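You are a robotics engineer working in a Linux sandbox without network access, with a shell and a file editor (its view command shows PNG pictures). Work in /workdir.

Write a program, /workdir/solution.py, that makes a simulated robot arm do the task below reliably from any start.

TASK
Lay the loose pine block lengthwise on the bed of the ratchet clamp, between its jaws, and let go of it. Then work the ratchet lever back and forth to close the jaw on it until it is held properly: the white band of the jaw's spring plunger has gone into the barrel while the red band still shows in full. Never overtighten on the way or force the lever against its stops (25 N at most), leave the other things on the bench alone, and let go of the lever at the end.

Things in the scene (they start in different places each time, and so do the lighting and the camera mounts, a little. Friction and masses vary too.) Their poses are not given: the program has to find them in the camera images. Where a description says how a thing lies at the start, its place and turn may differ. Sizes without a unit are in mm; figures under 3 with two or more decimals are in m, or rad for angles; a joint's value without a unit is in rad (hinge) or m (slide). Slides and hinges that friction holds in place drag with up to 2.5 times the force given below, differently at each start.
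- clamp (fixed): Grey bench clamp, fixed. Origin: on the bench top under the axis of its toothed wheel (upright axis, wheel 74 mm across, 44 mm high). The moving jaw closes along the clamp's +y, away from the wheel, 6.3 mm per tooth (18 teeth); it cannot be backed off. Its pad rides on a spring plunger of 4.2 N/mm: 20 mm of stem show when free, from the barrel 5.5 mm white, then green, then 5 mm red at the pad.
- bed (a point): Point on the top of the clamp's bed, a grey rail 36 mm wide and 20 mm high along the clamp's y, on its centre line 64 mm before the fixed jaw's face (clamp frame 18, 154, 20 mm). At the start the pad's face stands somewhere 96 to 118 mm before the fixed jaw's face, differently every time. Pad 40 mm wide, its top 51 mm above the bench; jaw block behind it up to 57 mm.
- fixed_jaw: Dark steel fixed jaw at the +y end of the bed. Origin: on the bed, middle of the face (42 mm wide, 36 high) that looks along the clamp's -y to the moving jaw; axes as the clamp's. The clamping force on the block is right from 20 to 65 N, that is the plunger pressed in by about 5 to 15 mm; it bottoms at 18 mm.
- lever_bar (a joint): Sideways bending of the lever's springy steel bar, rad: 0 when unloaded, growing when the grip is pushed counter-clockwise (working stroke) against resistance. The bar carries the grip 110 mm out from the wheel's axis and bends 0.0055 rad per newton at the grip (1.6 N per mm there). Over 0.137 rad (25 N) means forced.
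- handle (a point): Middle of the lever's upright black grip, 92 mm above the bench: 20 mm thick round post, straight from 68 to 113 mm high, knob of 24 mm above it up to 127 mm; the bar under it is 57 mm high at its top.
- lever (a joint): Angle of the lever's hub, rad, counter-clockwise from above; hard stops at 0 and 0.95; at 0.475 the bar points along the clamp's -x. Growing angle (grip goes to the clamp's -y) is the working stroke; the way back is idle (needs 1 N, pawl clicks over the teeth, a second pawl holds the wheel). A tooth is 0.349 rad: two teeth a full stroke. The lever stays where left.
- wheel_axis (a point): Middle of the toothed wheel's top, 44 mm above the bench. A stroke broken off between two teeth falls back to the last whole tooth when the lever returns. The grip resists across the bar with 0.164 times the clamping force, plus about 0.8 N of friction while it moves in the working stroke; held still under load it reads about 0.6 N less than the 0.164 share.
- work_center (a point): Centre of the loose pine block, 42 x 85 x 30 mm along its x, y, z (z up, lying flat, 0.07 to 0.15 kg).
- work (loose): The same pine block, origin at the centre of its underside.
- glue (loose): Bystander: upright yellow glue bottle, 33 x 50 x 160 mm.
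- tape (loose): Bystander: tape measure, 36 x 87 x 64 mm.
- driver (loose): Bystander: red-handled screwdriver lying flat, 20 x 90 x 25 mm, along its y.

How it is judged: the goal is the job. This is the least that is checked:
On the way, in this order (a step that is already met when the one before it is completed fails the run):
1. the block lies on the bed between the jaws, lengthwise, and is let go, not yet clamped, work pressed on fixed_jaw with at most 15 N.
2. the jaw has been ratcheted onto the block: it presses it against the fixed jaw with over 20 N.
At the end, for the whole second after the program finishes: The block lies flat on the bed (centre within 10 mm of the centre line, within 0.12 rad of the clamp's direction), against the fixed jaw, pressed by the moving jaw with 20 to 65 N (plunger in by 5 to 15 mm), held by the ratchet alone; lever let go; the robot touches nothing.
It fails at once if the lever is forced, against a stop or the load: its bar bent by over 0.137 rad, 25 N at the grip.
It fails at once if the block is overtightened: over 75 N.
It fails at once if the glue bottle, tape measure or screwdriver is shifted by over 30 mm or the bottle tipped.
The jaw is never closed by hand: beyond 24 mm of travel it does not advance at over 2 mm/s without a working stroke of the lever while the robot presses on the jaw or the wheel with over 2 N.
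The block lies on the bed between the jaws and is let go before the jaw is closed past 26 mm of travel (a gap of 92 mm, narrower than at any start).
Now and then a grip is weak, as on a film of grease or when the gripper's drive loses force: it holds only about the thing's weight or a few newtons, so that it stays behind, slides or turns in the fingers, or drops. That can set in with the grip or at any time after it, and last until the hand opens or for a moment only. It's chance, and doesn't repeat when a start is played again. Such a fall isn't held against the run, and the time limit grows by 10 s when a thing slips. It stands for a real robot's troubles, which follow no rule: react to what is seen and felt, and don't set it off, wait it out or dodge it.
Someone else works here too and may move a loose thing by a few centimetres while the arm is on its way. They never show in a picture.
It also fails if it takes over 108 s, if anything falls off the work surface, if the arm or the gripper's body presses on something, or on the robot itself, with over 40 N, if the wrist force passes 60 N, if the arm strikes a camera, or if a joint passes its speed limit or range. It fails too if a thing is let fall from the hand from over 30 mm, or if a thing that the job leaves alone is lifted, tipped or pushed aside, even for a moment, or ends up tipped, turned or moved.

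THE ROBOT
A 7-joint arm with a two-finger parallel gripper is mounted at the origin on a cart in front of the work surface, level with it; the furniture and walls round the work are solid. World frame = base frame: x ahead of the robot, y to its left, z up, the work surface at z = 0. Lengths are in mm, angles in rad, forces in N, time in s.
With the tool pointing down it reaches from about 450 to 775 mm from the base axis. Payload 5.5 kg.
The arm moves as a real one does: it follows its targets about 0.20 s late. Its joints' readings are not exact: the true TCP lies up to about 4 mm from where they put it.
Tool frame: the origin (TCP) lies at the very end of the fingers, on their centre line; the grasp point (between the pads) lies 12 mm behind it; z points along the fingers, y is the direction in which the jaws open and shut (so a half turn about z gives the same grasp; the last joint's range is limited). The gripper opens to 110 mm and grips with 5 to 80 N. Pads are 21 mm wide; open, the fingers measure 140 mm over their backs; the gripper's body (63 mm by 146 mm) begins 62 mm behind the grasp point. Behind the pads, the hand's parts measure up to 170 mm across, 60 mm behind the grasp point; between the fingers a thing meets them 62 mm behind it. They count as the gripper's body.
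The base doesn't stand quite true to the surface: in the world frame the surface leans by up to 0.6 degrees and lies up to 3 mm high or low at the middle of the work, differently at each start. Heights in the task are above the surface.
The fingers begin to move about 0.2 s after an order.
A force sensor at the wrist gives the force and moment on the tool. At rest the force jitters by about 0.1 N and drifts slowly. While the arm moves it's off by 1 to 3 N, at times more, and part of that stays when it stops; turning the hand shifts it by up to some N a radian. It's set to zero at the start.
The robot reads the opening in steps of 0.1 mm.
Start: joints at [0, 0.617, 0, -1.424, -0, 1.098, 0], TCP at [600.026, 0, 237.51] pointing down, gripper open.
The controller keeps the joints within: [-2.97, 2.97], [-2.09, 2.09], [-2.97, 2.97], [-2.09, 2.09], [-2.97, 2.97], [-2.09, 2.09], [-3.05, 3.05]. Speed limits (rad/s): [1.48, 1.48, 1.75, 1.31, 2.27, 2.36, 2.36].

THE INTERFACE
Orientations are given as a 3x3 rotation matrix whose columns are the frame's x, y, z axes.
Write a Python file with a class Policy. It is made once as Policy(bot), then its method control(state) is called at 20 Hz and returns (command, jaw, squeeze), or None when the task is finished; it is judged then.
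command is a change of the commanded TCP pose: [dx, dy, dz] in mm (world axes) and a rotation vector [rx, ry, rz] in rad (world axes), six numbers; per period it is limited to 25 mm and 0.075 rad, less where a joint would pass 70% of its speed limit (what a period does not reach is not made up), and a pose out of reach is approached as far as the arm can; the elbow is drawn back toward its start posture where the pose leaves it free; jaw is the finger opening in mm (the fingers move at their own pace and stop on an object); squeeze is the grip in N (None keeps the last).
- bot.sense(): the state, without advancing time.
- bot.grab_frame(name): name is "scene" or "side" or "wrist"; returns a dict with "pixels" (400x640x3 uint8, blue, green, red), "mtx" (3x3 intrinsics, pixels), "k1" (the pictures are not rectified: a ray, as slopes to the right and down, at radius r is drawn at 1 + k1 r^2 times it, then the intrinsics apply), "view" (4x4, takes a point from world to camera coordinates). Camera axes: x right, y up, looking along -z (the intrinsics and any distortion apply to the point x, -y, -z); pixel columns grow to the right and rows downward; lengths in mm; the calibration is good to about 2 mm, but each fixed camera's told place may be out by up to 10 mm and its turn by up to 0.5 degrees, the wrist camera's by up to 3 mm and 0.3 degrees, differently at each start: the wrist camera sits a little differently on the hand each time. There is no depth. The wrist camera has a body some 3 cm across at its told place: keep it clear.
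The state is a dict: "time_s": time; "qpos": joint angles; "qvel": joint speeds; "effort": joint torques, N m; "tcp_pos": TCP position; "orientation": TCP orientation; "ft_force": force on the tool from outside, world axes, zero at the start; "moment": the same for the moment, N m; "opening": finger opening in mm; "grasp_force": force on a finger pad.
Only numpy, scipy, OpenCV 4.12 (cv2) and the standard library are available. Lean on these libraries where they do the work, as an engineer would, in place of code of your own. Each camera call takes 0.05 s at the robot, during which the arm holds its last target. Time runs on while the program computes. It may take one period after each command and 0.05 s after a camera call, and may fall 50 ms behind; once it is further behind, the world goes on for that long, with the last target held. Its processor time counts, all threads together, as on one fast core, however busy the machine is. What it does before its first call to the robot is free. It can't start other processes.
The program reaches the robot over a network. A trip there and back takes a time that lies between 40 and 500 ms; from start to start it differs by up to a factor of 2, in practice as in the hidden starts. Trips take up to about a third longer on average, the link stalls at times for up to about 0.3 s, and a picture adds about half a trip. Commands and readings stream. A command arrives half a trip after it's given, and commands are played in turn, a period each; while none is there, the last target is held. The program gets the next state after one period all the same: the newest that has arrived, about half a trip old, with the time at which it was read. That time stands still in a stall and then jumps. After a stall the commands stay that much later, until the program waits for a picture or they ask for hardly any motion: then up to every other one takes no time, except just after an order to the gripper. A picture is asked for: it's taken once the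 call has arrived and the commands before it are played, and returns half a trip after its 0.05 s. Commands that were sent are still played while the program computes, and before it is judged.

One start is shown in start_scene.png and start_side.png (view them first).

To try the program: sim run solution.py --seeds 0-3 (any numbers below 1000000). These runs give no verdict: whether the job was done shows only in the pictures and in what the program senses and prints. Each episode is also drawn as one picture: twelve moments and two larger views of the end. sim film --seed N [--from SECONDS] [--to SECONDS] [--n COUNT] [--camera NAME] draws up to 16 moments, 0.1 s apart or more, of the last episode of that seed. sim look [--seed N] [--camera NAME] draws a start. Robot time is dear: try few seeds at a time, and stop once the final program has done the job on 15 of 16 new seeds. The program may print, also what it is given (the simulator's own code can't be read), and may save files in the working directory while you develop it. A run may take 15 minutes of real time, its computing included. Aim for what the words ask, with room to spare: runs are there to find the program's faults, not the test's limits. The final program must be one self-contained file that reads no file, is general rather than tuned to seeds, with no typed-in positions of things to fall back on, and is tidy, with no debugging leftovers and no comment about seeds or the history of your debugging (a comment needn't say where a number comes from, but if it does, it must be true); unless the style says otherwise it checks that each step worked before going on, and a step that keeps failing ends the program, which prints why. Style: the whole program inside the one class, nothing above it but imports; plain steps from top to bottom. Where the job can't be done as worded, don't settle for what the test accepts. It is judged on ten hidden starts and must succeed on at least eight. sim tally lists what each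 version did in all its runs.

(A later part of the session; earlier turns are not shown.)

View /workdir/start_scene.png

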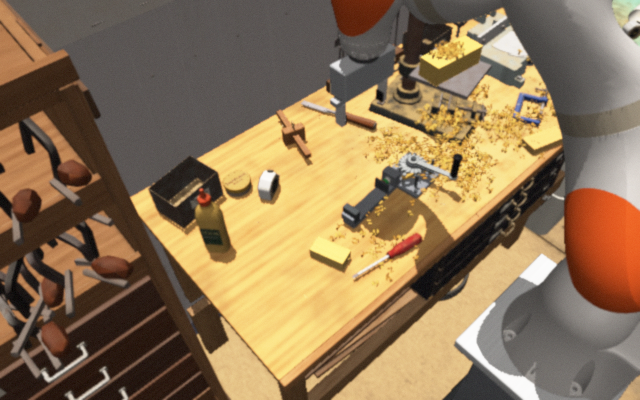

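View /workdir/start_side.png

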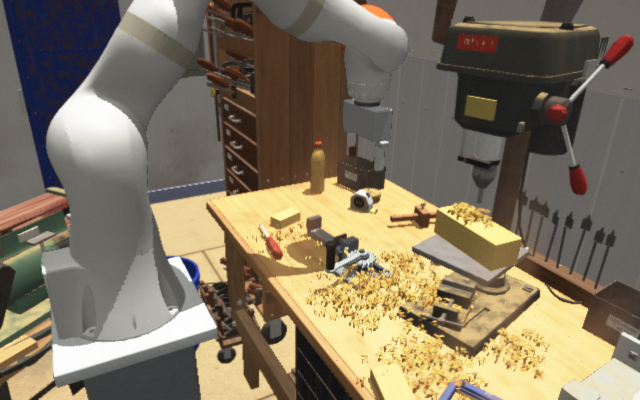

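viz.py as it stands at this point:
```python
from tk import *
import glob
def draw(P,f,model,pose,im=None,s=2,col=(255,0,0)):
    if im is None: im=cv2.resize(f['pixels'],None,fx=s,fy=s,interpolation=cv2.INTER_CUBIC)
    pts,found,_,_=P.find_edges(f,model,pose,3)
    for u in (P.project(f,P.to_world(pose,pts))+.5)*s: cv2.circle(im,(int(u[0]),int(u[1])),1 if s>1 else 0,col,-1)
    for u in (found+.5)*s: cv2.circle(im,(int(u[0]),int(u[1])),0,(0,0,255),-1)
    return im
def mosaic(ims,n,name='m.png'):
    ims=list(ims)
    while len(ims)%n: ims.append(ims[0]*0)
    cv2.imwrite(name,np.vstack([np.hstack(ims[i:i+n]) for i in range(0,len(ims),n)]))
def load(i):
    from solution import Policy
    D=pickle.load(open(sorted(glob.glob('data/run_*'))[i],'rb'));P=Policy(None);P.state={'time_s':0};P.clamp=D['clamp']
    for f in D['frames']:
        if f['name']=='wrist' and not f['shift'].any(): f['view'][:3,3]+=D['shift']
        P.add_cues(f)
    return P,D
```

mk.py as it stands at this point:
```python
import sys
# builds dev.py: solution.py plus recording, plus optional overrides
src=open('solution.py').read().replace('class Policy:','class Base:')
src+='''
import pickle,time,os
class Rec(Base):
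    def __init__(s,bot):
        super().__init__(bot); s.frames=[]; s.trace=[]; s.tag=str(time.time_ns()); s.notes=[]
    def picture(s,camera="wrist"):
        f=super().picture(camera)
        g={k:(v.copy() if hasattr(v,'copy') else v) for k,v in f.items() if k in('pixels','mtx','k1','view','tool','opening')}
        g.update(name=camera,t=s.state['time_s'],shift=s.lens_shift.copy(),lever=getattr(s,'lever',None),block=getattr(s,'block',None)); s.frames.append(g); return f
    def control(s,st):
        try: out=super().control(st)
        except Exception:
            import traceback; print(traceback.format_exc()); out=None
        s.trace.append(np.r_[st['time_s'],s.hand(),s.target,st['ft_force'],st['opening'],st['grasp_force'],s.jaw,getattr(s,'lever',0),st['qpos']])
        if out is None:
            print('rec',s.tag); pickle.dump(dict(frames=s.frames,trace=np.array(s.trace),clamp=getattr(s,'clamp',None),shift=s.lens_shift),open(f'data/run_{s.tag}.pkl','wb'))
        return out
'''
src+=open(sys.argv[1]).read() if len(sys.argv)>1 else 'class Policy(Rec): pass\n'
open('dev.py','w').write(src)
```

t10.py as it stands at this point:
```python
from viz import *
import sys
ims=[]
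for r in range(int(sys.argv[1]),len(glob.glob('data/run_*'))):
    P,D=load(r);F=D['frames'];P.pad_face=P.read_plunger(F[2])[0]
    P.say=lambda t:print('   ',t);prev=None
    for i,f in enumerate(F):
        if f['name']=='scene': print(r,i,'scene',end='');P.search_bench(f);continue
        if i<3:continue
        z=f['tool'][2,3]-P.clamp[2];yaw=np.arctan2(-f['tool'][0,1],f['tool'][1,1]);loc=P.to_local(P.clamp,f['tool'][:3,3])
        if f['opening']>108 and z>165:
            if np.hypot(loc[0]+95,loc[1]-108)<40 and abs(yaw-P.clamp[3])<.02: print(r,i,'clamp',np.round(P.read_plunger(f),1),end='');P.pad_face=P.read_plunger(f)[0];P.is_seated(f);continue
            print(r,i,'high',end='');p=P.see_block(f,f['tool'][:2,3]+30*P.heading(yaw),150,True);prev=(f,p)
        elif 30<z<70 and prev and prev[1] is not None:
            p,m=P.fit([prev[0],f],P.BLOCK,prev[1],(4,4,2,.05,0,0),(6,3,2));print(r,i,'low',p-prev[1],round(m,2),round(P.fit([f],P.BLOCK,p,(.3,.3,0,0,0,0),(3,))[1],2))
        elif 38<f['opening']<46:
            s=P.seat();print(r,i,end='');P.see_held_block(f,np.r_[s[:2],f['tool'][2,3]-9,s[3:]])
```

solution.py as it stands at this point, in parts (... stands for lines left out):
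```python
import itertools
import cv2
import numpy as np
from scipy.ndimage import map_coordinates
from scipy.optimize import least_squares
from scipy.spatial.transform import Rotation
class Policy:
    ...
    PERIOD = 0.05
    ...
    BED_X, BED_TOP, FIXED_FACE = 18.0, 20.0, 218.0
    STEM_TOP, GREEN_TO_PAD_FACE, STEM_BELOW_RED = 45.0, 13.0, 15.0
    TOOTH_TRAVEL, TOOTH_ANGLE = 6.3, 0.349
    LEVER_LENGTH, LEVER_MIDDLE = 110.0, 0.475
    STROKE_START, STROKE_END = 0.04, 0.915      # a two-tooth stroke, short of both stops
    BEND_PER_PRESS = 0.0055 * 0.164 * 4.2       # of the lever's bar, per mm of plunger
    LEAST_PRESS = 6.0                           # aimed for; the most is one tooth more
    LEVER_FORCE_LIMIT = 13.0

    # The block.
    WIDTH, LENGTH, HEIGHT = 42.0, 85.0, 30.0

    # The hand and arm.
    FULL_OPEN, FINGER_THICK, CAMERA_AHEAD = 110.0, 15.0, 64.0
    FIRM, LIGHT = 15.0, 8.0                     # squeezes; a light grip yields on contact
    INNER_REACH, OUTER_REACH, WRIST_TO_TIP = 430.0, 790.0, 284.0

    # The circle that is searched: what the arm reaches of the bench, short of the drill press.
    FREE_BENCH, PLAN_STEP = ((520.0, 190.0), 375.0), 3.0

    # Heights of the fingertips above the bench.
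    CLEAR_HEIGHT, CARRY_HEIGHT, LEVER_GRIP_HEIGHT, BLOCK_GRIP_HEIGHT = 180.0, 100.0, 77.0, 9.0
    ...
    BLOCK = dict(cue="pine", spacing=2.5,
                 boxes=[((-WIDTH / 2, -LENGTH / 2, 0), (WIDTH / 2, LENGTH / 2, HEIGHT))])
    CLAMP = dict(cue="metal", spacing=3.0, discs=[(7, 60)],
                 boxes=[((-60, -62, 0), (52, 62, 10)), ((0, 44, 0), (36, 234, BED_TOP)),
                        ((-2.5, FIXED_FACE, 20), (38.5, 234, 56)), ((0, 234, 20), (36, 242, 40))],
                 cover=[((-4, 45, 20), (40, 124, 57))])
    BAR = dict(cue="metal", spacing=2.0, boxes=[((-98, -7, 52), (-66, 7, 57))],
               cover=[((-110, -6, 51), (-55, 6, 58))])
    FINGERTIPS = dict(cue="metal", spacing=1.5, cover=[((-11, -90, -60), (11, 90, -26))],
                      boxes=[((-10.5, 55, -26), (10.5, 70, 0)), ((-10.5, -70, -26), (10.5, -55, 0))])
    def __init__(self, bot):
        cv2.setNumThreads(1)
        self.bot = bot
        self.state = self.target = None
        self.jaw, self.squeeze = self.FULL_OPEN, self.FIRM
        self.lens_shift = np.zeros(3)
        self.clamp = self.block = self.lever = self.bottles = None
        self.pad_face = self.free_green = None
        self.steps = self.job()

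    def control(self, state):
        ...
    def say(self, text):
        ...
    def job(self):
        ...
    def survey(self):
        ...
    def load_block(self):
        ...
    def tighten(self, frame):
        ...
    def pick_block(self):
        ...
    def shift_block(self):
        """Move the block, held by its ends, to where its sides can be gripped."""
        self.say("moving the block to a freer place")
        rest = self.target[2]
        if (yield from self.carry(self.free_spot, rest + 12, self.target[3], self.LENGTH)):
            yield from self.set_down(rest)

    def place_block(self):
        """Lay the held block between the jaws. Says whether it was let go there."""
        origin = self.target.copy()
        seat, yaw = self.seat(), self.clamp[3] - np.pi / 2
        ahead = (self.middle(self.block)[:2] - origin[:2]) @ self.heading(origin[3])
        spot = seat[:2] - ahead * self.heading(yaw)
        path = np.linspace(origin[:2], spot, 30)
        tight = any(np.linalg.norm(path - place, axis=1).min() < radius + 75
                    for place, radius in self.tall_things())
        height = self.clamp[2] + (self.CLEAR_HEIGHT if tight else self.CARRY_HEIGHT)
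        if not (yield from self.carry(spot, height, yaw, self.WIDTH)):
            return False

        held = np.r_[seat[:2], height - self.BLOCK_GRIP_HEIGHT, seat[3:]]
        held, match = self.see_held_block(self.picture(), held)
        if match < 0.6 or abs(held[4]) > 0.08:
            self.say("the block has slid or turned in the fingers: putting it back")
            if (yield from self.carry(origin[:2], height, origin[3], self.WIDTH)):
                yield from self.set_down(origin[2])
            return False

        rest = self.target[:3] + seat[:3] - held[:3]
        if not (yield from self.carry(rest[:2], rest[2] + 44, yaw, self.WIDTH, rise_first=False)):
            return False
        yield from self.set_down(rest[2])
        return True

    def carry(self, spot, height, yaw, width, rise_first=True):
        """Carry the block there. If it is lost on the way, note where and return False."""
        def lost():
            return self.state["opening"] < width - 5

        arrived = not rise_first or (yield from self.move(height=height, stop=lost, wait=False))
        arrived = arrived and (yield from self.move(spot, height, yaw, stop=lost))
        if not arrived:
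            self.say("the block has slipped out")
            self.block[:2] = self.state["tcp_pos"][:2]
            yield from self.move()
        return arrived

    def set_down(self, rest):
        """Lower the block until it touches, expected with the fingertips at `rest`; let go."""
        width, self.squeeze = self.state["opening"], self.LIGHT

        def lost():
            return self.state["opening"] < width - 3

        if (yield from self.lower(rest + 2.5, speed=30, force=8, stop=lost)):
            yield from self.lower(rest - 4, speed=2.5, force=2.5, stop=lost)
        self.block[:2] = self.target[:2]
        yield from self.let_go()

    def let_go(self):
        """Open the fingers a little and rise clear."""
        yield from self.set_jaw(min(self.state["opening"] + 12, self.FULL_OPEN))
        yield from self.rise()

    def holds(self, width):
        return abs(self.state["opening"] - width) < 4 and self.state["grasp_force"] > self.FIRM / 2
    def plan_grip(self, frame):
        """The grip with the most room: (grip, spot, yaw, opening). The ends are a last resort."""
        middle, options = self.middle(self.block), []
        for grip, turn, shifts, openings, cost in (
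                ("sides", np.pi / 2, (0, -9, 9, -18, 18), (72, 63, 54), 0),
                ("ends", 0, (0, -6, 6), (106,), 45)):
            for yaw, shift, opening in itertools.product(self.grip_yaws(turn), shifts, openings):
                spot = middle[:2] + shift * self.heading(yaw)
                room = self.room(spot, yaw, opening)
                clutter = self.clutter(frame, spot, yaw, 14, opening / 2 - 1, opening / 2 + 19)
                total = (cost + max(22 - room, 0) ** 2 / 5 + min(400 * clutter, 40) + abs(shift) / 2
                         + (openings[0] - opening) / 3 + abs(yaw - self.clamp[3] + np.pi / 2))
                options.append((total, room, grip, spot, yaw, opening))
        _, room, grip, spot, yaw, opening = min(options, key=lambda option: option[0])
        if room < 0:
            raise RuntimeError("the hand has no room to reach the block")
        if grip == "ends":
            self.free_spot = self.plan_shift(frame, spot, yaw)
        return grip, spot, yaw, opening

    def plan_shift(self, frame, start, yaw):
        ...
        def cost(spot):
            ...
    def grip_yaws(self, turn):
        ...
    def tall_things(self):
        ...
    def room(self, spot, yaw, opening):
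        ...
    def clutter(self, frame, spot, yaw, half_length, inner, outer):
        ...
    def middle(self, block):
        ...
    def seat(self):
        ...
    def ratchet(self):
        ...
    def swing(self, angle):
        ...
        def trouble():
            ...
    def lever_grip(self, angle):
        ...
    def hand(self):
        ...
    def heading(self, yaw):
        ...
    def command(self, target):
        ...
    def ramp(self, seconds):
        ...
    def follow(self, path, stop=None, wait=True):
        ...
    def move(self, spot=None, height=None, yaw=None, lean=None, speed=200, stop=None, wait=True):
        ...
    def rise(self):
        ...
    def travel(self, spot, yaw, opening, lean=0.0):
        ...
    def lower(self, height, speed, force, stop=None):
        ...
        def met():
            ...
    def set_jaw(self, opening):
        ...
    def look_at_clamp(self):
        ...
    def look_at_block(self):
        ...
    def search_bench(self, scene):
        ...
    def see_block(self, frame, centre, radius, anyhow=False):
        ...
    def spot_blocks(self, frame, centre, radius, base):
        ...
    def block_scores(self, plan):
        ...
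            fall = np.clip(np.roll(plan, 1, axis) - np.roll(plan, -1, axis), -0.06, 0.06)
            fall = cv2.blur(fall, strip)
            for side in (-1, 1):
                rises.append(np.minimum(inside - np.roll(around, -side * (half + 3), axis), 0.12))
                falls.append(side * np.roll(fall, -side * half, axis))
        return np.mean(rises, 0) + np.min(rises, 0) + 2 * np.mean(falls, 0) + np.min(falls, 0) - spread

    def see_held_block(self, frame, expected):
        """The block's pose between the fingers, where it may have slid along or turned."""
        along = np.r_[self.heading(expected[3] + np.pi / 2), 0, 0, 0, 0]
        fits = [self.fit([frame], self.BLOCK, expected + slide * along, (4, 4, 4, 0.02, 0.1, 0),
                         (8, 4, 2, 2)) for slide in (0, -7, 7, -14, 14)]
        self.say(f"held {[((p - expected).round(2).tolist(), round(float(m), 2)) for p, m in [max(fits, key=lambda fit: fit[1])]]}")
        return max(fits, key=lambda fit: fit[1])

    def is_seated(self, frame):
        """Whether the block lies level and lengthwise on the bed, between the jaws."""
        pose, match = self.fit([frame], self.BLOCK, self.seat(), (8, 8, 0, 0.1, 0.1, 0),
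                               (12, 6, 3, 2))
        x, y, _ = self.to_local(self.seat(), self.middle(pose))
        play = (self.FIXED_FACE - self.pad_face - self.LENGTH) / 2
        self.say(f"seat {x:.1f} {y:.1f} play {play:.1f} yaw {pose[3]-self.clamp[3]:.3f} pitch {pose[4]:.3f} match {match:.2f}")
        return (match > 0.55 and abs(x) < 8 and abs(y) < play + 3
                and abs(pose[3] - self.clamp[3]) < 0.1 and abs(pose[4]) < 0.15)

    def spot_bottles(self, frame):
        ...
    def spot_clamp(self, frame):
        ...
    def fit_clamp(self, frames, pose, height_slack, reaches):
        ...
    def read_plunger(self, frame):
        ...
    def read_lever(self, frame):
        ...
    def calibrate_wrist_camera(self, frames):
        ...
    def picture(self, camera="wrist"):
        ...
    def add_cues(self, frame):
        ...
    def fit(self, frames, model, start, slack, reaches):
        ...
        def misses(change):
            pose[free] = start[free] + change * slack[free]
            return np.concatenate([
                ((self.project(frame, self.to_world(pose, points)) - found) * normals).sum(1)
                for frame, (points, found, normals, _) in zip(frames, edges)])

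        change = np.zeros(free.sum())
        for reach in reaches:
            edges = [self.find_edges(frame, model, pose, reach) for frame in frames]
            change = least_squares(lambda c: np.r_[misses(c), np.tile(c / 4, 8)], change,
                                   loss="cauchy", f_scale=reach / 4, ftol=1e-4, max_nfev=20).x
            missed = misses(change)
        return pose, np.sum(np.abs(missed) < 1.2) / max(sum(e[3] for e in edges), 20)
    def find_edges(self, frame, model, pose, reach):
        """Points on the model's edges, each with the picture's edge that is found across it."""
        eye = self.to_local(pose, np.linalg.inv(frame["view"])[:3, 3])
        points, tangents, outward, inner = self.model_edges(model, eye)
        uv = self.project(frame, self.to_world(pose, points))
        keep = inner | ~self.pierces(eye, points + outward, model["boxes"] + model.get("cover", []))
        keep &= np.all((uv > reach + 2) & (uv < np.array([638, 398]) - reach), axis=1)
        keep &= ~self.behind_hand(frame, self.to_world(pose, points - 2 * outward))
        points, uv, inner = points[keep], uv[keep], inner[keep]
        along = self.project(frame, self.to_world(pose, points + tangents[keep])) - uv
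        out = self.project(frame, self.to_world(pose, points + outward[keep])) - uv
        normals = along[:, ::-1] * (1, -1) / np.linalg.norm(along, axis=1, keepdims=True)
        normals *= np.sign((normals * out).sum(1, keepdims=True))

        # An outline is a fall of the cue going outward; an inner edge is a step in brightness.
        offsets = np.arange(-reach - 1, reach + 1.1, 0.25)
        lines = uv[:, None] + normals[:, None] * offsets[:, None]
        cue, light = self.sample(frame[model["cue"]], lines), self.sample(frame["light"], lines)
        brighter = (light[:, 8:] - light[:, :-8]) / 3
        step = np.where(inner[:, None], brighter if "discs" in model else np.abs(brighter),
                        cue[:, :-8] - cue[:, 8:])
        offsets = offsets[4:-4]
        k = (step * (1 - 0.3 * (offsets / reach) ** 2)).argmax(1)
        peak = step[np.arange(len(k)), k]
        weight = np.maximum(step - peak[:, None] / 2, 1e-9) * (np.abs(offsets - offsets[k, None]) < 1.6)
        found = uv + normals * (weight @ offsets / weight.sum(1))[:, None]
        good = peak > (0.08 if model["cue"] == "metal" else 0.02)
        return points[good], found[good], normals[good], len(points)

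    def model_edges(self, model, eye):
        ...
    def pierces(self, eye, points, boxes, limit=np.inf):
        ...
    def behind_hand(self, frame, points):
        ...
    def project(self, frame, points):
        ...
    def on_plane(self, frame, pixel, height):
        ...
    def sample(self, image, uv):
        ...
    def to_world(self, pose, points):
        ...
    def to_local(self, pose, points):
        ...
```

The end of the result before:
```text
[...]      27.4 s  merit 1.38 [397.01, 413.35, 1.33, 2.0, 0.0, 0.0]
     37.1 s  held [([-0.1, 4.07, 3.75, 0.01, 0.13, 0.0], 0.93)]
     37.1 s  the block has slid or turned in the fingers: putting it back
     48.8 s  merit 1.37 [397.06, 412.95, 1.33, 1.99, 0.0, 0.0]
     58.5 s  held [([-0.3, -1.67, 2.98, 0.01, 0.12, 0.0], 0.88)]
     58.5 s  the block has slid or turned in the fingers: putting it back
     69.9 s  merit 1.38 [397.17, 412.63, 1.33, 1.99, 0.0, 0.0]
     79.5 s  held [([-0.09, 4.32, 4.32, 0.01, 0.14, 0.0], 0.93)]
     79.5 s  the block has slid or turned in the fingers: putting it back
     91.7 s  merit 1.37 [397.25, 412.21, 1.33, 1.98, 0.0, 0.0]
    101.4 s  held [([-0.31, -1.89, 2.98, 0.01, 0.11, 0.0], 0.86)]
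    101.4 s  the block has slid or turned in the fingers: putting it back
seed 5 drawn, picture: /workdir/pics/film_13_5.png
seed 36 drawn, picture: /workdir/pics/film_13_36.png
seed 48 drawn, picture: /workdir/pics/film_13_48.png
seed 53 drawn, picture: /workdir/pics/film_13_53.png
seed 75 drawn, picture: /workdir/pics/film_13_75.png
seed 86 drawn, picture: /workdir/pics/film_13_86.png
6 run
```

```bash
cd /workdir; sim film --seed 86 --from 10.5 --to 18 --n 12 --camera wrist; sim film --seed 48 --from 28 --to 34 --n 12 --camera wrist;  sim film --seed 86 --from 11 --to 18 --n 8 --camera side
```

```text
picture: /workdir/pics/part_0_86.png
picture: /workdir/pics/part_1_48.png
picture: /workdir/pics/part_2_86.png
```

View /workdir/pics/part_0_86.png

View /workdir/pics/part_1_48.png

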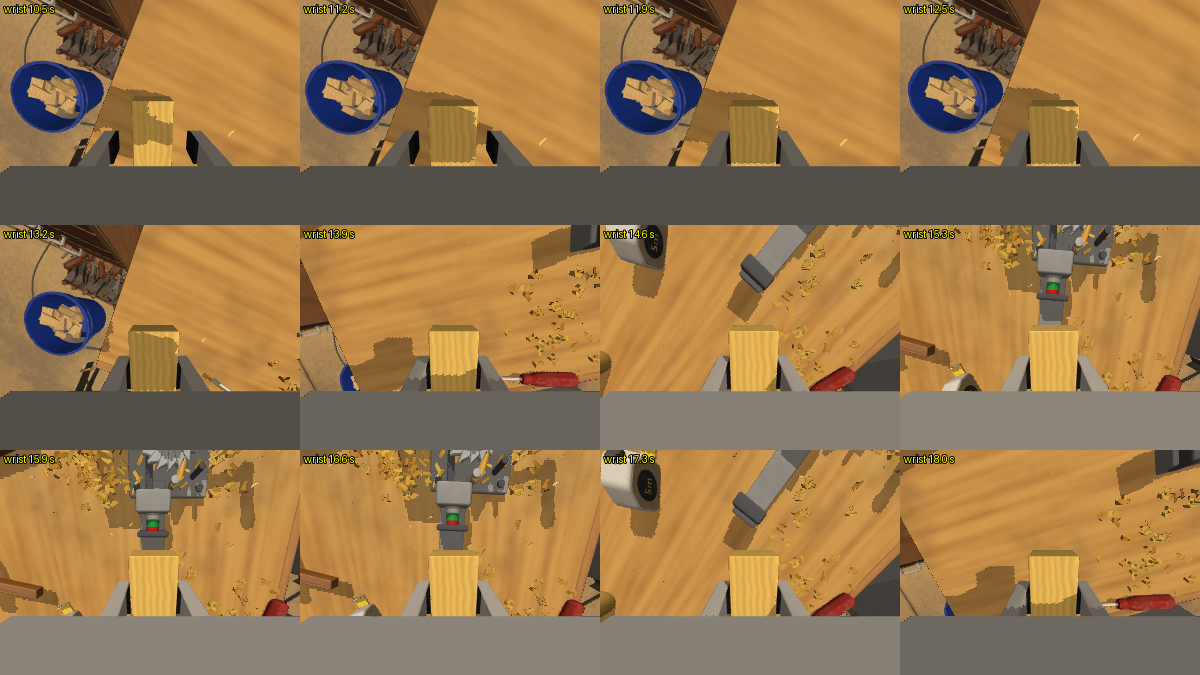

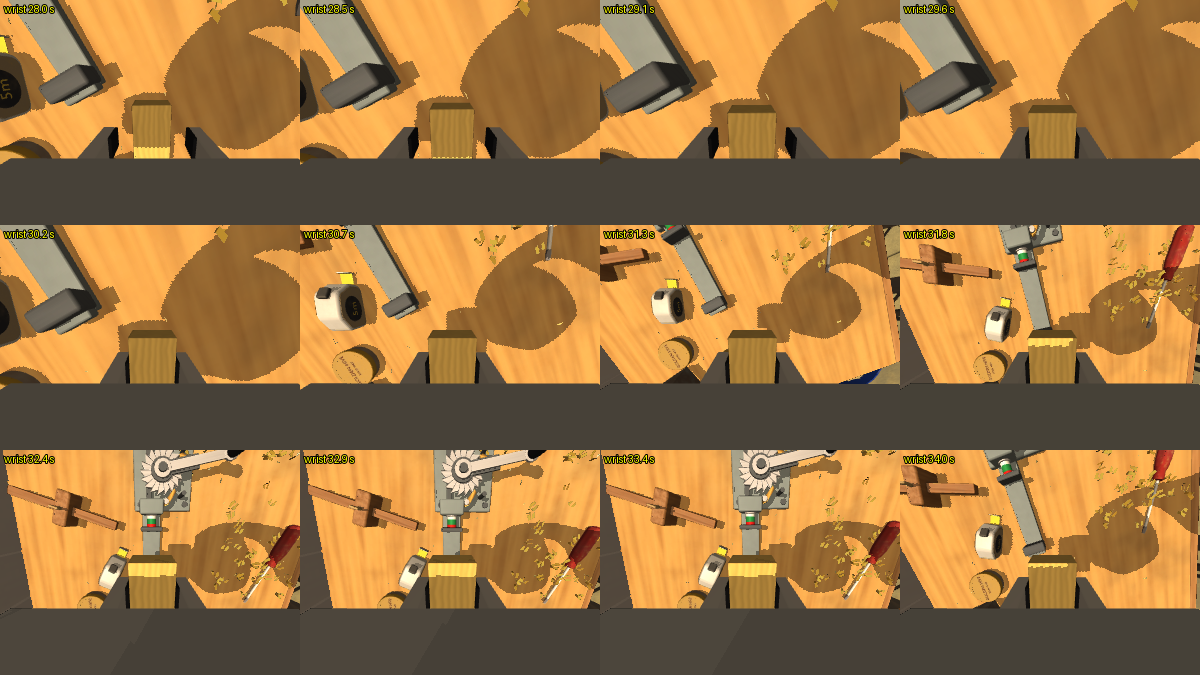

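```bash
cd /workdir; sed -i "s/        if out is None:/        if st['time_s']>106: out=None\n        if out is None:/" mk.py; cat > exp2.py <<'E'
class Policy(Rec):
    def see_held_block(s,f,e):
        super().see_held_block(f,e); s.frames[-1]['expected']=e; raise RuntimeError('stop')
E
python3 mk.py exp2.py; sim run dev.py --seeds 48,86 | grep -v picture; cat > t11.py <<'E'
from viz import *
out=[]
for r in (-2,-1):
    P,D=load(r);f=D['frames'][-1];e=f['expected']
    p,m=P.see_held_block(f,e)
    out+=[draw(P,f,P.BLOCK,q,s=6)[900:1900,1500:2400] for q in (e,p)]
mosaic(out,2)
E
python3 t11.py
```

View /workdir/m.png

```text
seed 48: ran (15.28 s, 0.16 s of it while the program computed)
  peaks (forces smoothed over 0.04 s; joint_speed as a share of its limit): {'wrist_N': 2.76, 'joint_speed': 0.5}; upsets: ['work was moved 16 mm at 2.7 s']
  printed:
      1.8 s  merit 1.28 [608.99, 262.14, -4.28, 2.73, 0.0, 0.0]
      1.8 s  clamp found, gap 117.0 mm
      5.2 s  merit 1.33 [622.84, 270.39, -4.28, 2.73, 0.0, 0.0]
     13.6 s  held [([-0.13, -1.48, -0.69, 0.0, -0.06, 0.0], 0.71)]
     13.6 s  giving up: stop
    rec 1799222282669580246
seed 86: ran (17.16 s, 0.2 s of it while the program computed)
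  peaks (forces smoothed over 0.04 s; joint_speed as a share of its limit): {'wrist_N': 3.17, 'joint_speed': 0.47}
  printed:
      2.3 s  merit 1.10 [395.07, 416.56, 1.31, 2.01, 0.0, 0.0]
      2.3 s  clamp found, gap 101.7 mm
      5.9 s  merit 1.40 [396.95, 413.81, 1.31, 2.01, 0.0, 0.0]
     15.5 s  held [([-0.11, 4.02, 4.24, 0.0, 0.13, 0.0], 0.97)]
     15.5 s  giving up: stop
    rec 1799222282700071893
2 run
  0.0 s  held [([-0.13, -1.48, -0.69, 0.0, -0.06, 0.0], 0.71)]
  0.0 s  held [([-0.11, 4.02, 4.24, 0.0, 0.13, 0.0], 0.97)]
```

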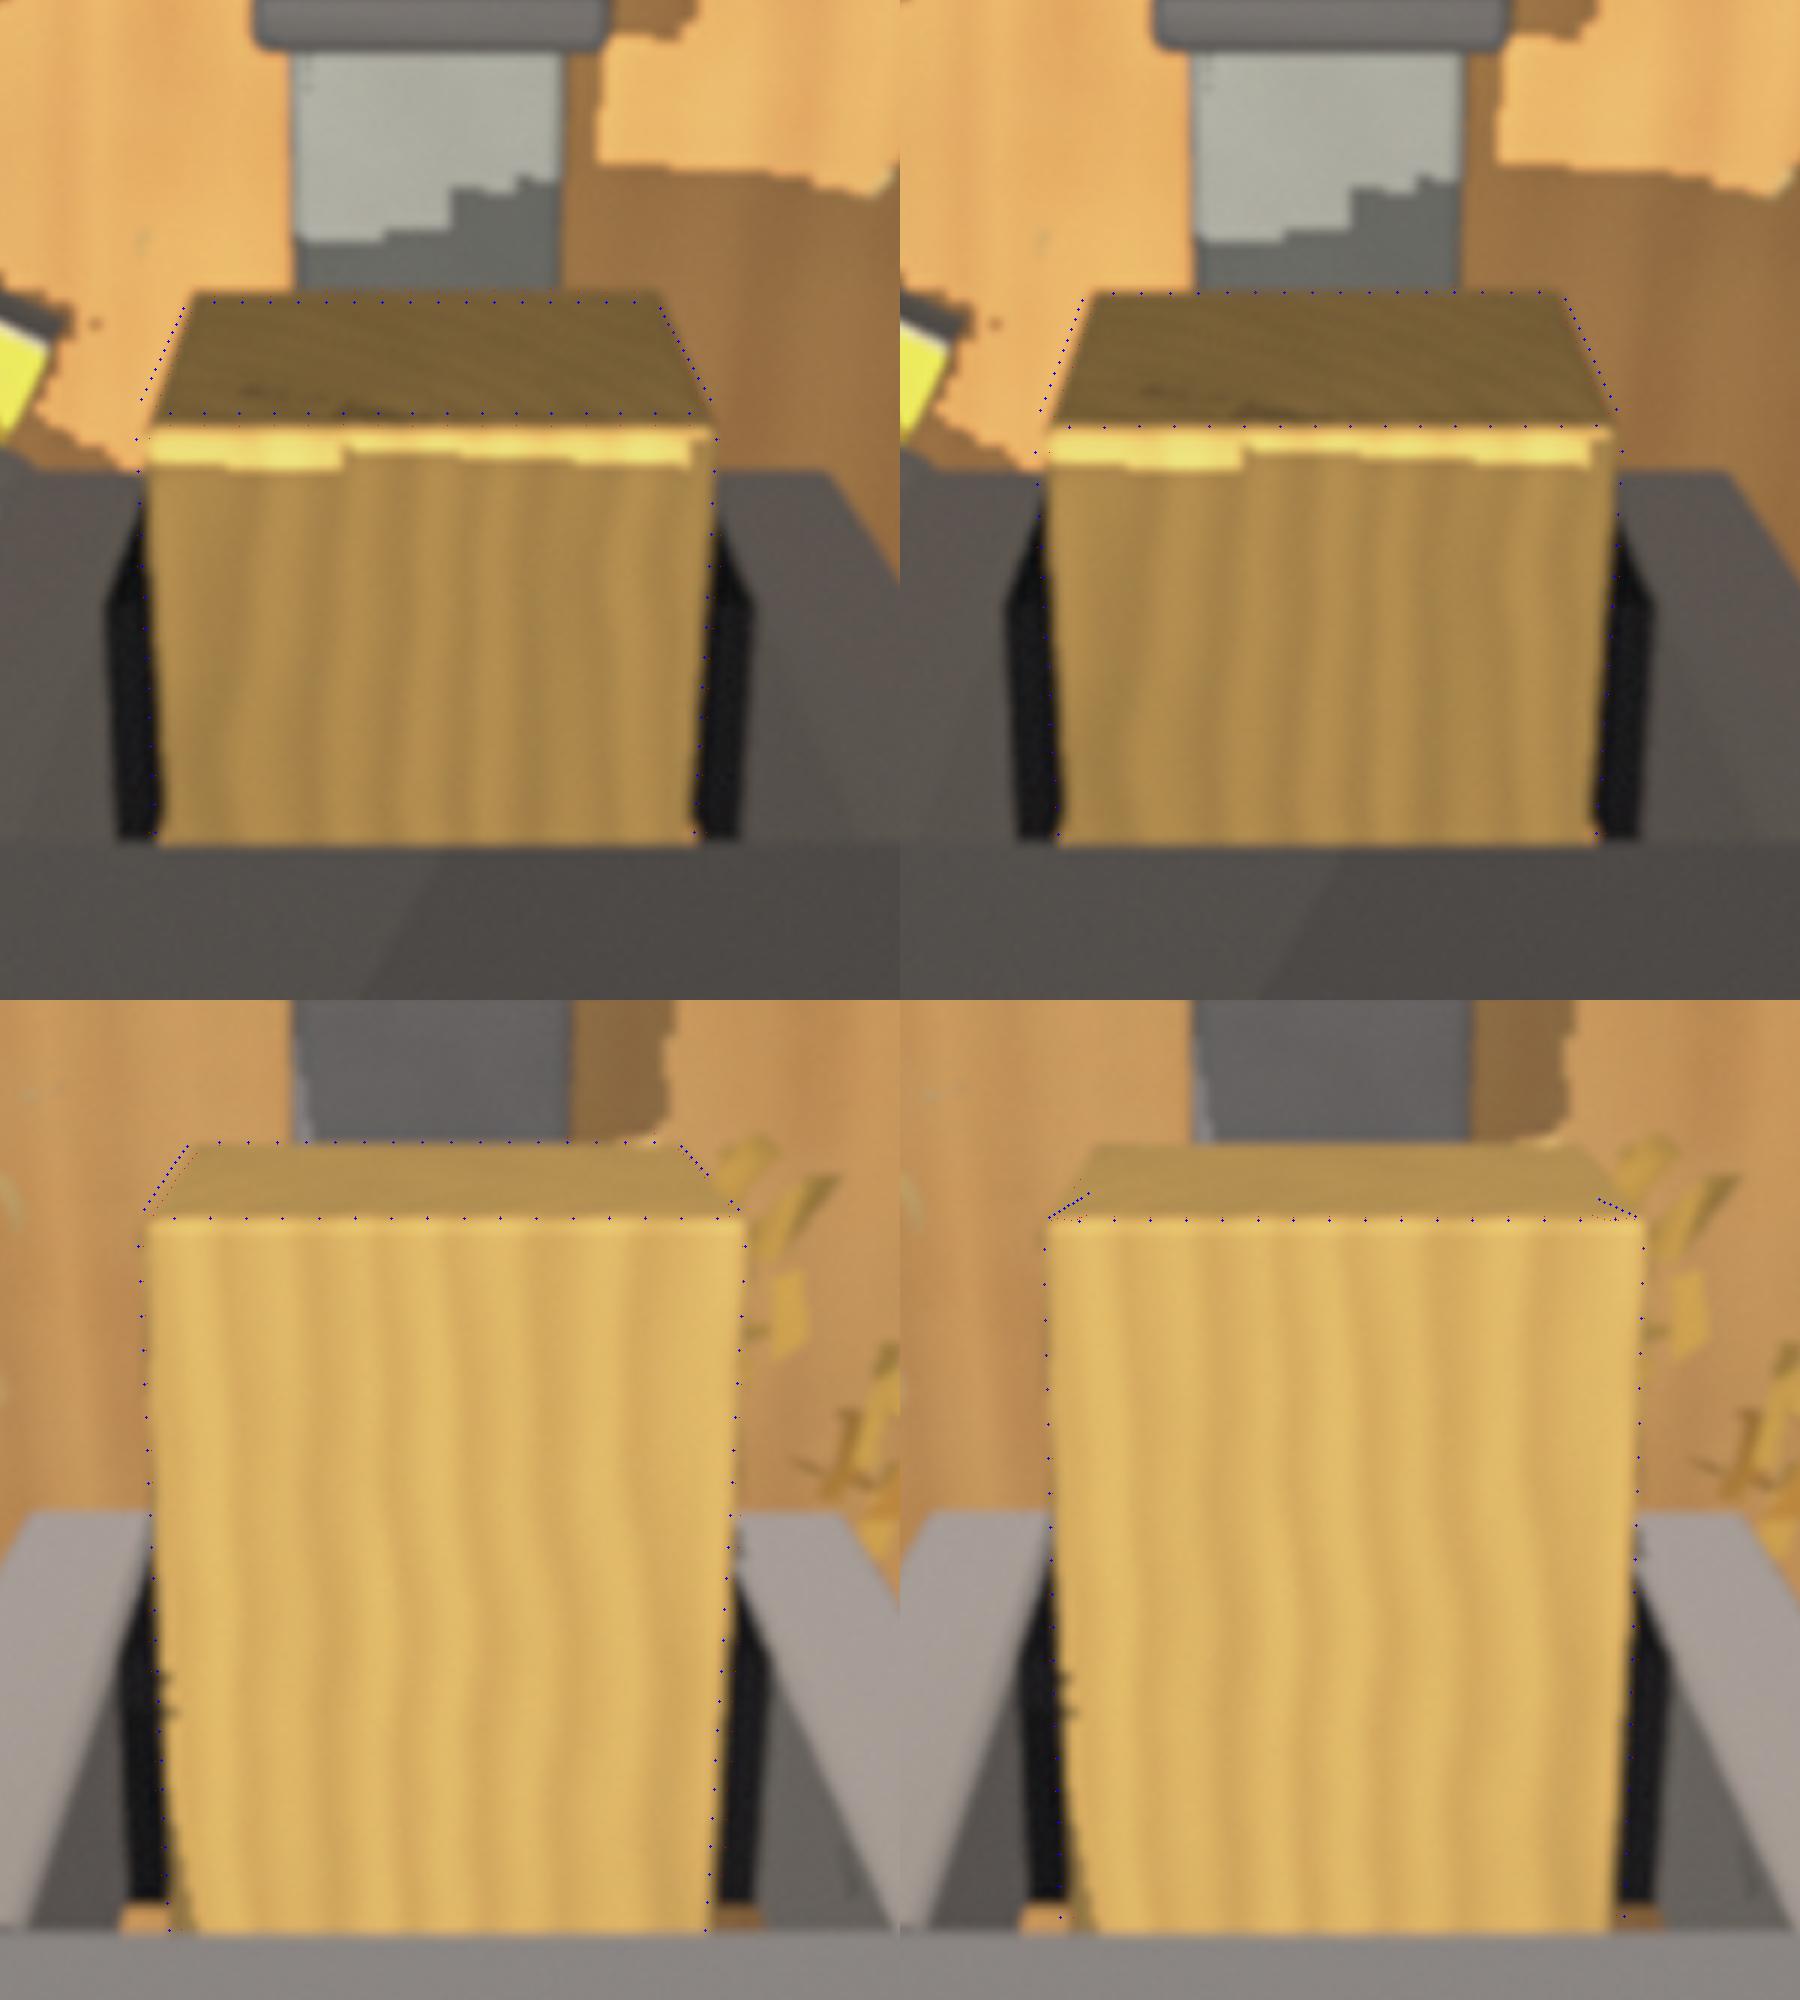

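```bash
cd /workdir; cat > t12.py <<'E'
from viz import *
P,D=load(-1);f=D['frames'][-1];e=f['expected']
p,m=P.see_held_block(f,e)
eye=P.to_local(p,np.linalg.inv(f['view'])[:3,3]);print(eye)
pts,t,o,inner=P.model_edges(P.BLOCK,eye)
a=P.pierces(eye,pts+o,P.BLOCK['boxes']);b=P.behind_hand(f,P.to_world(p,pts-2*o))
for row in np.c_[pts,o,inner,a,b][::5]:print(row)
q,found,n,N=P.find_edges(f,P.BLOCK,p,2);print(N,len(q),((P.project(f,P.to_world(p,q))-found)*n).sum(1).round(1))
E
python3 t12.py
```

```text
  0.0 s  held [([-0.11, 4.02, 4.24, 0.0, 0.13, 0.0], 0.97)]
[  2.976 -53.26  147.719]
[-19.  -42.5   0.    0.   -1.   -1.    0.    0.    0. ]
[ -6.5 -42.5   0.    0.   -1.   -1.    0.    0.    0. ]
[  6.  -42.5   0.    0.   -1.   -1.    0.    0.    0. ]
[ 18.5 -42.5   0.    0.   -1.   -1.    0.    0.    0. ]
[ -9.  -42.5  30.    0.   -1.    1.    1.    1.    0. ]
[  3.5 -42.5  30.    0.   -1.    1.    1.    1.    0. ]
[ 16.  -42.5  30.    0.   -1.    1.    1.    1.    0. ]
[-11.5  42.5  30.    0.    1.    1.    0.    0.    1. ]
[ 1.  42.5 30.   0.   1.   1.   0.   0.   1. ]
[13.5 42.5 30.   0.   1.   1.   0.   0.   1. ]
[-21.  -35.5  30.   -1.    0.    1.    0.    0.    0. ]
[-21. -23.  30.  -1.   0.   1.   0.   0.   0.]
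[-21.  -10.5  30.   -1.    0.    1.    0.    0.    0. ]
[-21.   2.  30.  -1.   0.   1.   0.   0.   0.]
[-21.   14.5  30.   -1.    0.    1.    0.    0.    1. ]
[-21.  27.  30.  -1.   0.   1.   0.   0.   1.]
[-21.   39.5  30.   -1.    0.    1.    0.    0.    1. ]
[ 21.  -30.5  30.    1.    0.    1.    0.    0.    0. ]
[ 21. -18.  30.   1.   0.   1.   0.   0.   0.]
[21.  -5.5 30.   1.   0.   1.   0.   0.   0. ]
[21.  7. 30.  1.  0.  1.  0.  0.  0.]
[21.  19.5 30.   1.   0.   1.   0.   0.   1. ]
[21. 32. 30.  1.  0.  1.  0.  0.  1.]
[-21.  -42.5   4.5  -1.   -1.    0.    0.    0.    0. ]
[-21.  -42.5  17.   -1.   -1.    0.    0.    0.    0. ]
[ 21.  -42.5   2.    1.   -1.    0.    0.    0.    0. ]
[ 21.  -42.5  14.5   1.   -1.    0.    0.    0.    0. ]
[ 21.  -42.5  27.    1.   -1.    0.    0.    0.    0. ]
98 71 [-0.4 -0.3 -0.6 -0.6 -0.4 -0.5 -0.6 -0.4 -0.6 -0.5 -0.7 -0.5 -0.6 -0.5 -0.6 -0.6  0.2  0.1 -0.4  0.  -0.2  0.   0.2  0.  -0.2  0.4 -0.7 -1.1 -0.9 -0.2 -0.3 -0.5  0.4
  0.2  0.   0.9  1.1 -0.2 -0.1  0.   0.1  0.1  0.1  0.5  0.4  0.3 -0.3 -0.4 -0.6 -0.7  0.  -0.  -0.2 -0.3  0.6  0.4  0.3  1.6  1.9  1.8  1.6  1.   0.6 -1.5 -1.3 -1.3
 -1.2 -0.8  1.   0.6  0.6]
```

```bash
cd /workdir; python3 - <<'E'
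s=open('solution.py').read()
def rep(a,b):
    global s
    assert a in s,a
    s=s.replace(a,b)
rep('''            missed = misses(change)
        return pose, np.sum(np.abs(missed) < 1.2) / max(sum(e[3] for e in edges), 20)''','''            pose[free] = start[free] + change * slack[free]
        edges = [self.find_edges(frame, model, pose, 2) for frame in frames]
        return pose, np.sum(np.abs(misses(change)) < 1.2) / max(sum(e[3] for e in edges), 20)''')
rep('''        points, uv, inner = points[keep], uv[keep], inner[keep]
        along = self.project(frame, self.to_world(pose, points + tangents[keep])) - uv
        out = self.project(frame, self.to_world(pose, points + outward[keep])) - uv
        normals = along[:, ::-1] * (1, -1) / np.linalg.norm(along, axis=1, keepdims=True)
''','''        along = self.project(frame, self.to_world(pose, points + tangents)) - uv
        length = np.linalg.norm(along, axis=1)
        keep &= length > 0.4 * np.median(length)
        points, uv, inner = points[keep], uv[keep], inner[keep]
        out = self.project(frame, self.to_world(pose, points + outward[keep])) - uv
        normals = along[keep, ::-1] * (1, -1) / length[keep, None]
''')
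a=s.index("    def see_held_block");b=s.index("    def is_seated")
s=s[:a]+'''    def see_held_block(self, frame, expected):
        """The block's pose between the fingers, or None if it has slid far or turned."""
        along = np.r_[self.heading(expected[3] + np.pi / 2), 0, 0, 0, 0]
        for slide in (0, -6, 6):
            pose, match = self.fit([frame], self.BLOCK, expected + slide * along,
                                   (3, 3, 3, 0.02, 0.05, 0), (7, 4, 2))
            self.say(f"held {(pose - expected).round(2).tolist()} {match:.2f}")
            if match > 0.65 and -0.15 < pose[4] < 0.1:
                return pose
        return None

'''+s[b:]
a=s.index("        held = np.r_[seat[:2]");b=s.index("    def carry(")
s=s[:a]+'''        # A block that looks wrong twice running is tried anyway: the light grip guards it.
        expected = np.r_[seat[:2], height - self.BLOCK_GRIP_HEIGHT, seat[3:]]
        held = self.see_held_block(self.picture(), expected)
        if held is None and self.was_put_back:
            held = expected
        if held is not None:
            rest = self.target[:3] + self.middle(seat) - self.middle(held)
            if not (yield from self.carry(rest[:2], rest[2] + 44, yaw, self.WIDTH, lift=False)):
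                return False
            yield from self.touch_down(rest[2])
            if self.target[2] < rest[2] + 12 or self.state["opening"] < self.WIDTH - 3:
                self.block[:2] = seat[:2]
                yield from self.let_go()
                return True

        self.say("the block has slid or turned in the fingers: putting it back")
        self.was_put_back, self.squeeze = True, self.FIRM
        if (yield from self.carry(origin[:2], height, origin[3], self.WIDTH)):
            yield from self.move(height=origin[2] + 35, wait=False)
            yield from self.touch_down(origin[2])
            yield from self.let_go()
        return False

'''+s[b:]
rep("width, rise_first=True)","width, lift=True)");rep("not rise_first or","not lift or")
rep('''    def set_down(self, rest):
        """Lower the block until it touches, expected with the fingertips at `rest`; let go."""''','''    def touch_down(self, rest):
        """Lower the block in a light grip until it touches, as expected at the height `rest`."""''')
rep('''        self.block[:2] = self.target[:2]
        yield from self.let_go()

    def let_go''','''
    def let_go''')
rep('''            yield from self.set_down(rest)
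''','''            yield from self.touch_down(rest)
            self.block[:2] = self.free_spot
            yield from self.let_go()
''')
rep("self.pad_face = self.free_green = None","self.pad_face = self.free_green = self.free_spot = None\n        self.was_put_back = False")
rep("FIRM, LIGHT = 15.0, 8.0 ","FIRM, LIGHT = 22.0, 9.0 ")
rep("(0, -9, 9, -18, 18)","(0, -7, 7, -14, 14)")
open('solution.py','w').write(s)
E
sed -i 's/P.see_held_block(f,np.r_/P.see_held_block(f,f["expected"] if "expected" in f else np.r_/' t10.py; python3 t10.py 0 | grep -v "^4 [12][0-9]"; OMP_NUM_THREADS=1 python3 bench.py 1
```

```text
0 0 scene    merit 0.97 [494.63, 300.32, -4.52, 0.07, 0.0, 0.0]
0 3 high    merit 1.23 [485.66, 317.06, -4.52, 0.08, 0.0, 0.0]
0 4 low [-0.466  0.307 -0.401 -0.005  0.     0.   ] 0.93 0.94
0 5    held [-0.1, 0.15, 0.97, 0.0, 0.01, 0.0] 0.86
0 6 clamp [99.6  8.7]    seat 0.8 1.3 play 16.7 yaw -0.003 pitch -0.011 match 0.99
0 24 clamp [132.9   8.9]    seat 0.6 1.1 play 0.1 yaw 0.009 pitch 0.059 match 0.97
1 0 scene    merit 1.29 [583.93, 382.64, -3.9, 1.98, 0.0, 0.0]
1 3 high    merit 1.36 [600.17, 376.57, -3.9, 1.99, 0.0, 0.0]
1 4 low [-0.654 -0.046  0.003  0.001  0.     0.   ] 0.99 0.96
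1 5 high    merit 1.41 [559.07, 359.57, -3.9, 1.99, 0.0, 0.0]
1 6 low [-0.235 -0.109 -0.573  0.011  0.     0.   ] 0.95 0.93
1 7    held [-0.1, -0.29, 2.72, -0.0, 0.01, 0.0] 0.90
1 8 clamp [107.3   8.9]    seat 1.1 -0.5 play 12.9 yaw -0.001 pitch 0.005 match 0.97
1 12 clamp [133.    7.3]    seat 1.2 1.3 play 0.0 yaw 0.010 pitch 0.051 match 0.98
2 0 scene    merit 0.97 [494.84, 300.24, -4.33, 0.07, 0.0, 0.0]
2 3 high    merit 1.23 [485.64, 317.15, -4.33, 0.08, 0.0, 0.0]
2 4 low [-0.344  0.34  -1.458 -0.005  0.     0.   ] 0.95 0.96
2 5    held [-0.09, 0.1, 0.87, 0.0, 0.01, 0.0] 0.81
2 6 clamp [99.7  8.8]    seat 0.7 1.4 play 16.6 yaw -0.004 pitch -0.005 match 0.99
2 11 clamp [132.9   7.4]    seat 0.9 1.3 play 0.0 yaw 0.010 pitch 0.062 match 0.99
3 0 scene    merit 1.16 [461.78, 257.89, 3.07, 2.83, 0.0, 0.0]
3 3 high    merit 1.17 [464.21, 254.88, 3.07, 2.83, 0.0, 0.0]
3 4 low [-0.166  0.338  0.452 -0.001  0.     0.   ] 0.96 0.98
3 5    held [0.57, 0.63, -2.2, -0.02, 0.01, 0.0] 0.80
3 6 clamp [115.8   9. ]    seat 0.4 1.6 play 8.6 yaw -0.007 pitch 0.003 match 0.99
3 9 clamp [133.6   7.3]    seat 0.2 1.3 play -0.3 yaw 0.005 pitch 0.046 match 0.97
4 0 scene    merit 1.17 [489.94, 204.18, -5.75, 2.39, 0.0, 0.0]
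4 3 high    merit 1.30 [493.64, 202.61, -5.75, 2.38, 0.0, 0.0]
4 4 low [ 0.042 -0.11   2.342 -0.     0.     0.   ] 0.97 0.94
4 5    held [-0.17, -2.26, 0.62, 0.0, 0.03, 0.0] 0.41
    held [-0.23, -2.19, 0.33, -0.01, 0.13, 0.0] 0.46
    held [0.4, 7.46, 0.93, -0.01, 0.04, 0.0] 0.63
4 6 high    merit 1.26 [493.82, 202.79, -5.75, 2.38, 0.0, 0.0]
4 7 clamp [111.8   8.9]    seat -1.0 -8.6 play 10.6 yaw -0.011 pitch -0.105 match 0.32
4 8 scene    merit 1.08 [490.1, 204.22, -5.75, 2.38, 0.0, 0.0]
4 9 high    merit 1.29 [493.67, 202.52, -5.75, 2.38, 0.0, 0.0]
4 30 low [-0.022 -0.099  2.186 -0.002  0.     0.   ] 0.96 0.95
5 0 scene    merit 1.17 [489.95, 204.2, -5.81, 2.39, 0.0, 0.0]
5 3 high    merit 1.30 [493.71, 202.54, -5.81, 2.38, 0.0, 0.0]
5 4 low [-0.01  -0.016  1.913 -0.001  0.     0.   ] 0.98 0.96
5 5    held [-0.06, 0.01, 1.23, 0.0, 0.01, 0.0] 0.88
5 6 clamp [111.8   8.9]    seat 1.9 0.8 play 10.6 yaw -0.005 pitch 0.007 match 0.99
5 10 clamp [133.1   7.9]    seat 1.7 1.1 play -0.0 yaw 0.003 pitch 0.054 match 0.99
6 0 scene    merit 1.37 [476.12, 255.16, -3.51, 2.56, 0.0, 0.0]
6 3 high    merit 1.22 [502.19, 239.62, -3.51, 2.56, 0.0, 0.0]
6 4 low [0.325 0.567 0.393 0.001 0.    0.   ] 0.97 0.93
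6 5    held [0.21, 0.49, 1.89, 0.0, 0.02, 0.0] 0.91
6 6 clamp [118.1   8.7]    seat 0.5 0.9 play 7.4 yaw -0.002 pitch 0.034 match 0.96
6 9 clamp [133.4   7.3]    seat 0.4 1.8 play -0.2 yaw 0.004 pitch 0.086 match 1.00
7 0 scene    merit 1.29 [414.12, 250.5, 1.97, 2.7, 0.0, 0.0]
7 3 high    merit 1.24 [413.84, 250.13, 1.97, 2.72, 0.0, 0.0]
7 4 low [-0.03   0.402  0.753  0.003  0.     0.   ] 0.99 1.0
7 5    held [-0.36, -0.02, 0.47, 0.01, -0.0, 0.0] 0.84
7 6 clamp [108.1   8.7]    seat 1.4 0.6 play 12.4 yaw 0.001 pitch -0.013 match 0.99
7 10 clamp [133.2   7.3]    seat 1.2 1.2 play -0.1 yaw 0.006 pitch 0.052 match 0.99
8 0 scene    merit 1.20 [410.16, 329.71, -0.37, 2.39, 0.0, 0.0]
8 3 high    merit 1.11 [406.59, 325.22, -0.37, 2.4, 0.0, 0.0]
8 4 low [ 0.555  0.901  1.595 -0.003  0.     0.   ] 0.84 0.81
8 5    held [0.17, -0.61, 6.28, 0.0, 0.0, 0.0] 0.94
8 6 clamp [120.   9.]    seat 1.9 1.4 play 6.5 yaw 0.004 pitch 0.010 match 0.93
8 9 clamp [133.4   7.4]    seat 1.7 1.3 play -0.2 yaw 0.007 pitch 0.051 match 0.86
9 0 scene    merit 1.28 [608.99, 262.14, -4.28, 2.73, 0.0, 0.0]
9 3 high    merit 1.34 [622.74, 270.17, -4.28, 2.73, 0.0, 0.0]
9 4 low [ 0.341  0.535 -1.447  0.001  0.     0.   ] 0.97 0.98
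9 5    held [-0.11, -1.57, -0.49, 0.0, -0.06, 0.0] 0.74
10 0 scene    merit 1.10 [395.07, 416.56, 1.31, 2.01, 0.0, 0.0]
10 3 high    merit 1.39 [396.95, 413.81, 1.31, 2.01, 0.0, 0.0]
10 4 low [-0.411  0.113 -2.553  0.007  0.     0.   ] 0.88 0.8
10 5    held [-0.28, -0.22, 2.56, 0.0, 0.01, 0.0] 0.96
cur minT 0.90 maxF 0.73 [('s65', 0.9, 0.57), ('s64', 1.09, 0.73), ('s57', 0.98, 0.58), ('s80', 1.05, 0.59), ('s39', 1.0, 0.54), ('r3.0s', 1.16, 0.7)]
```

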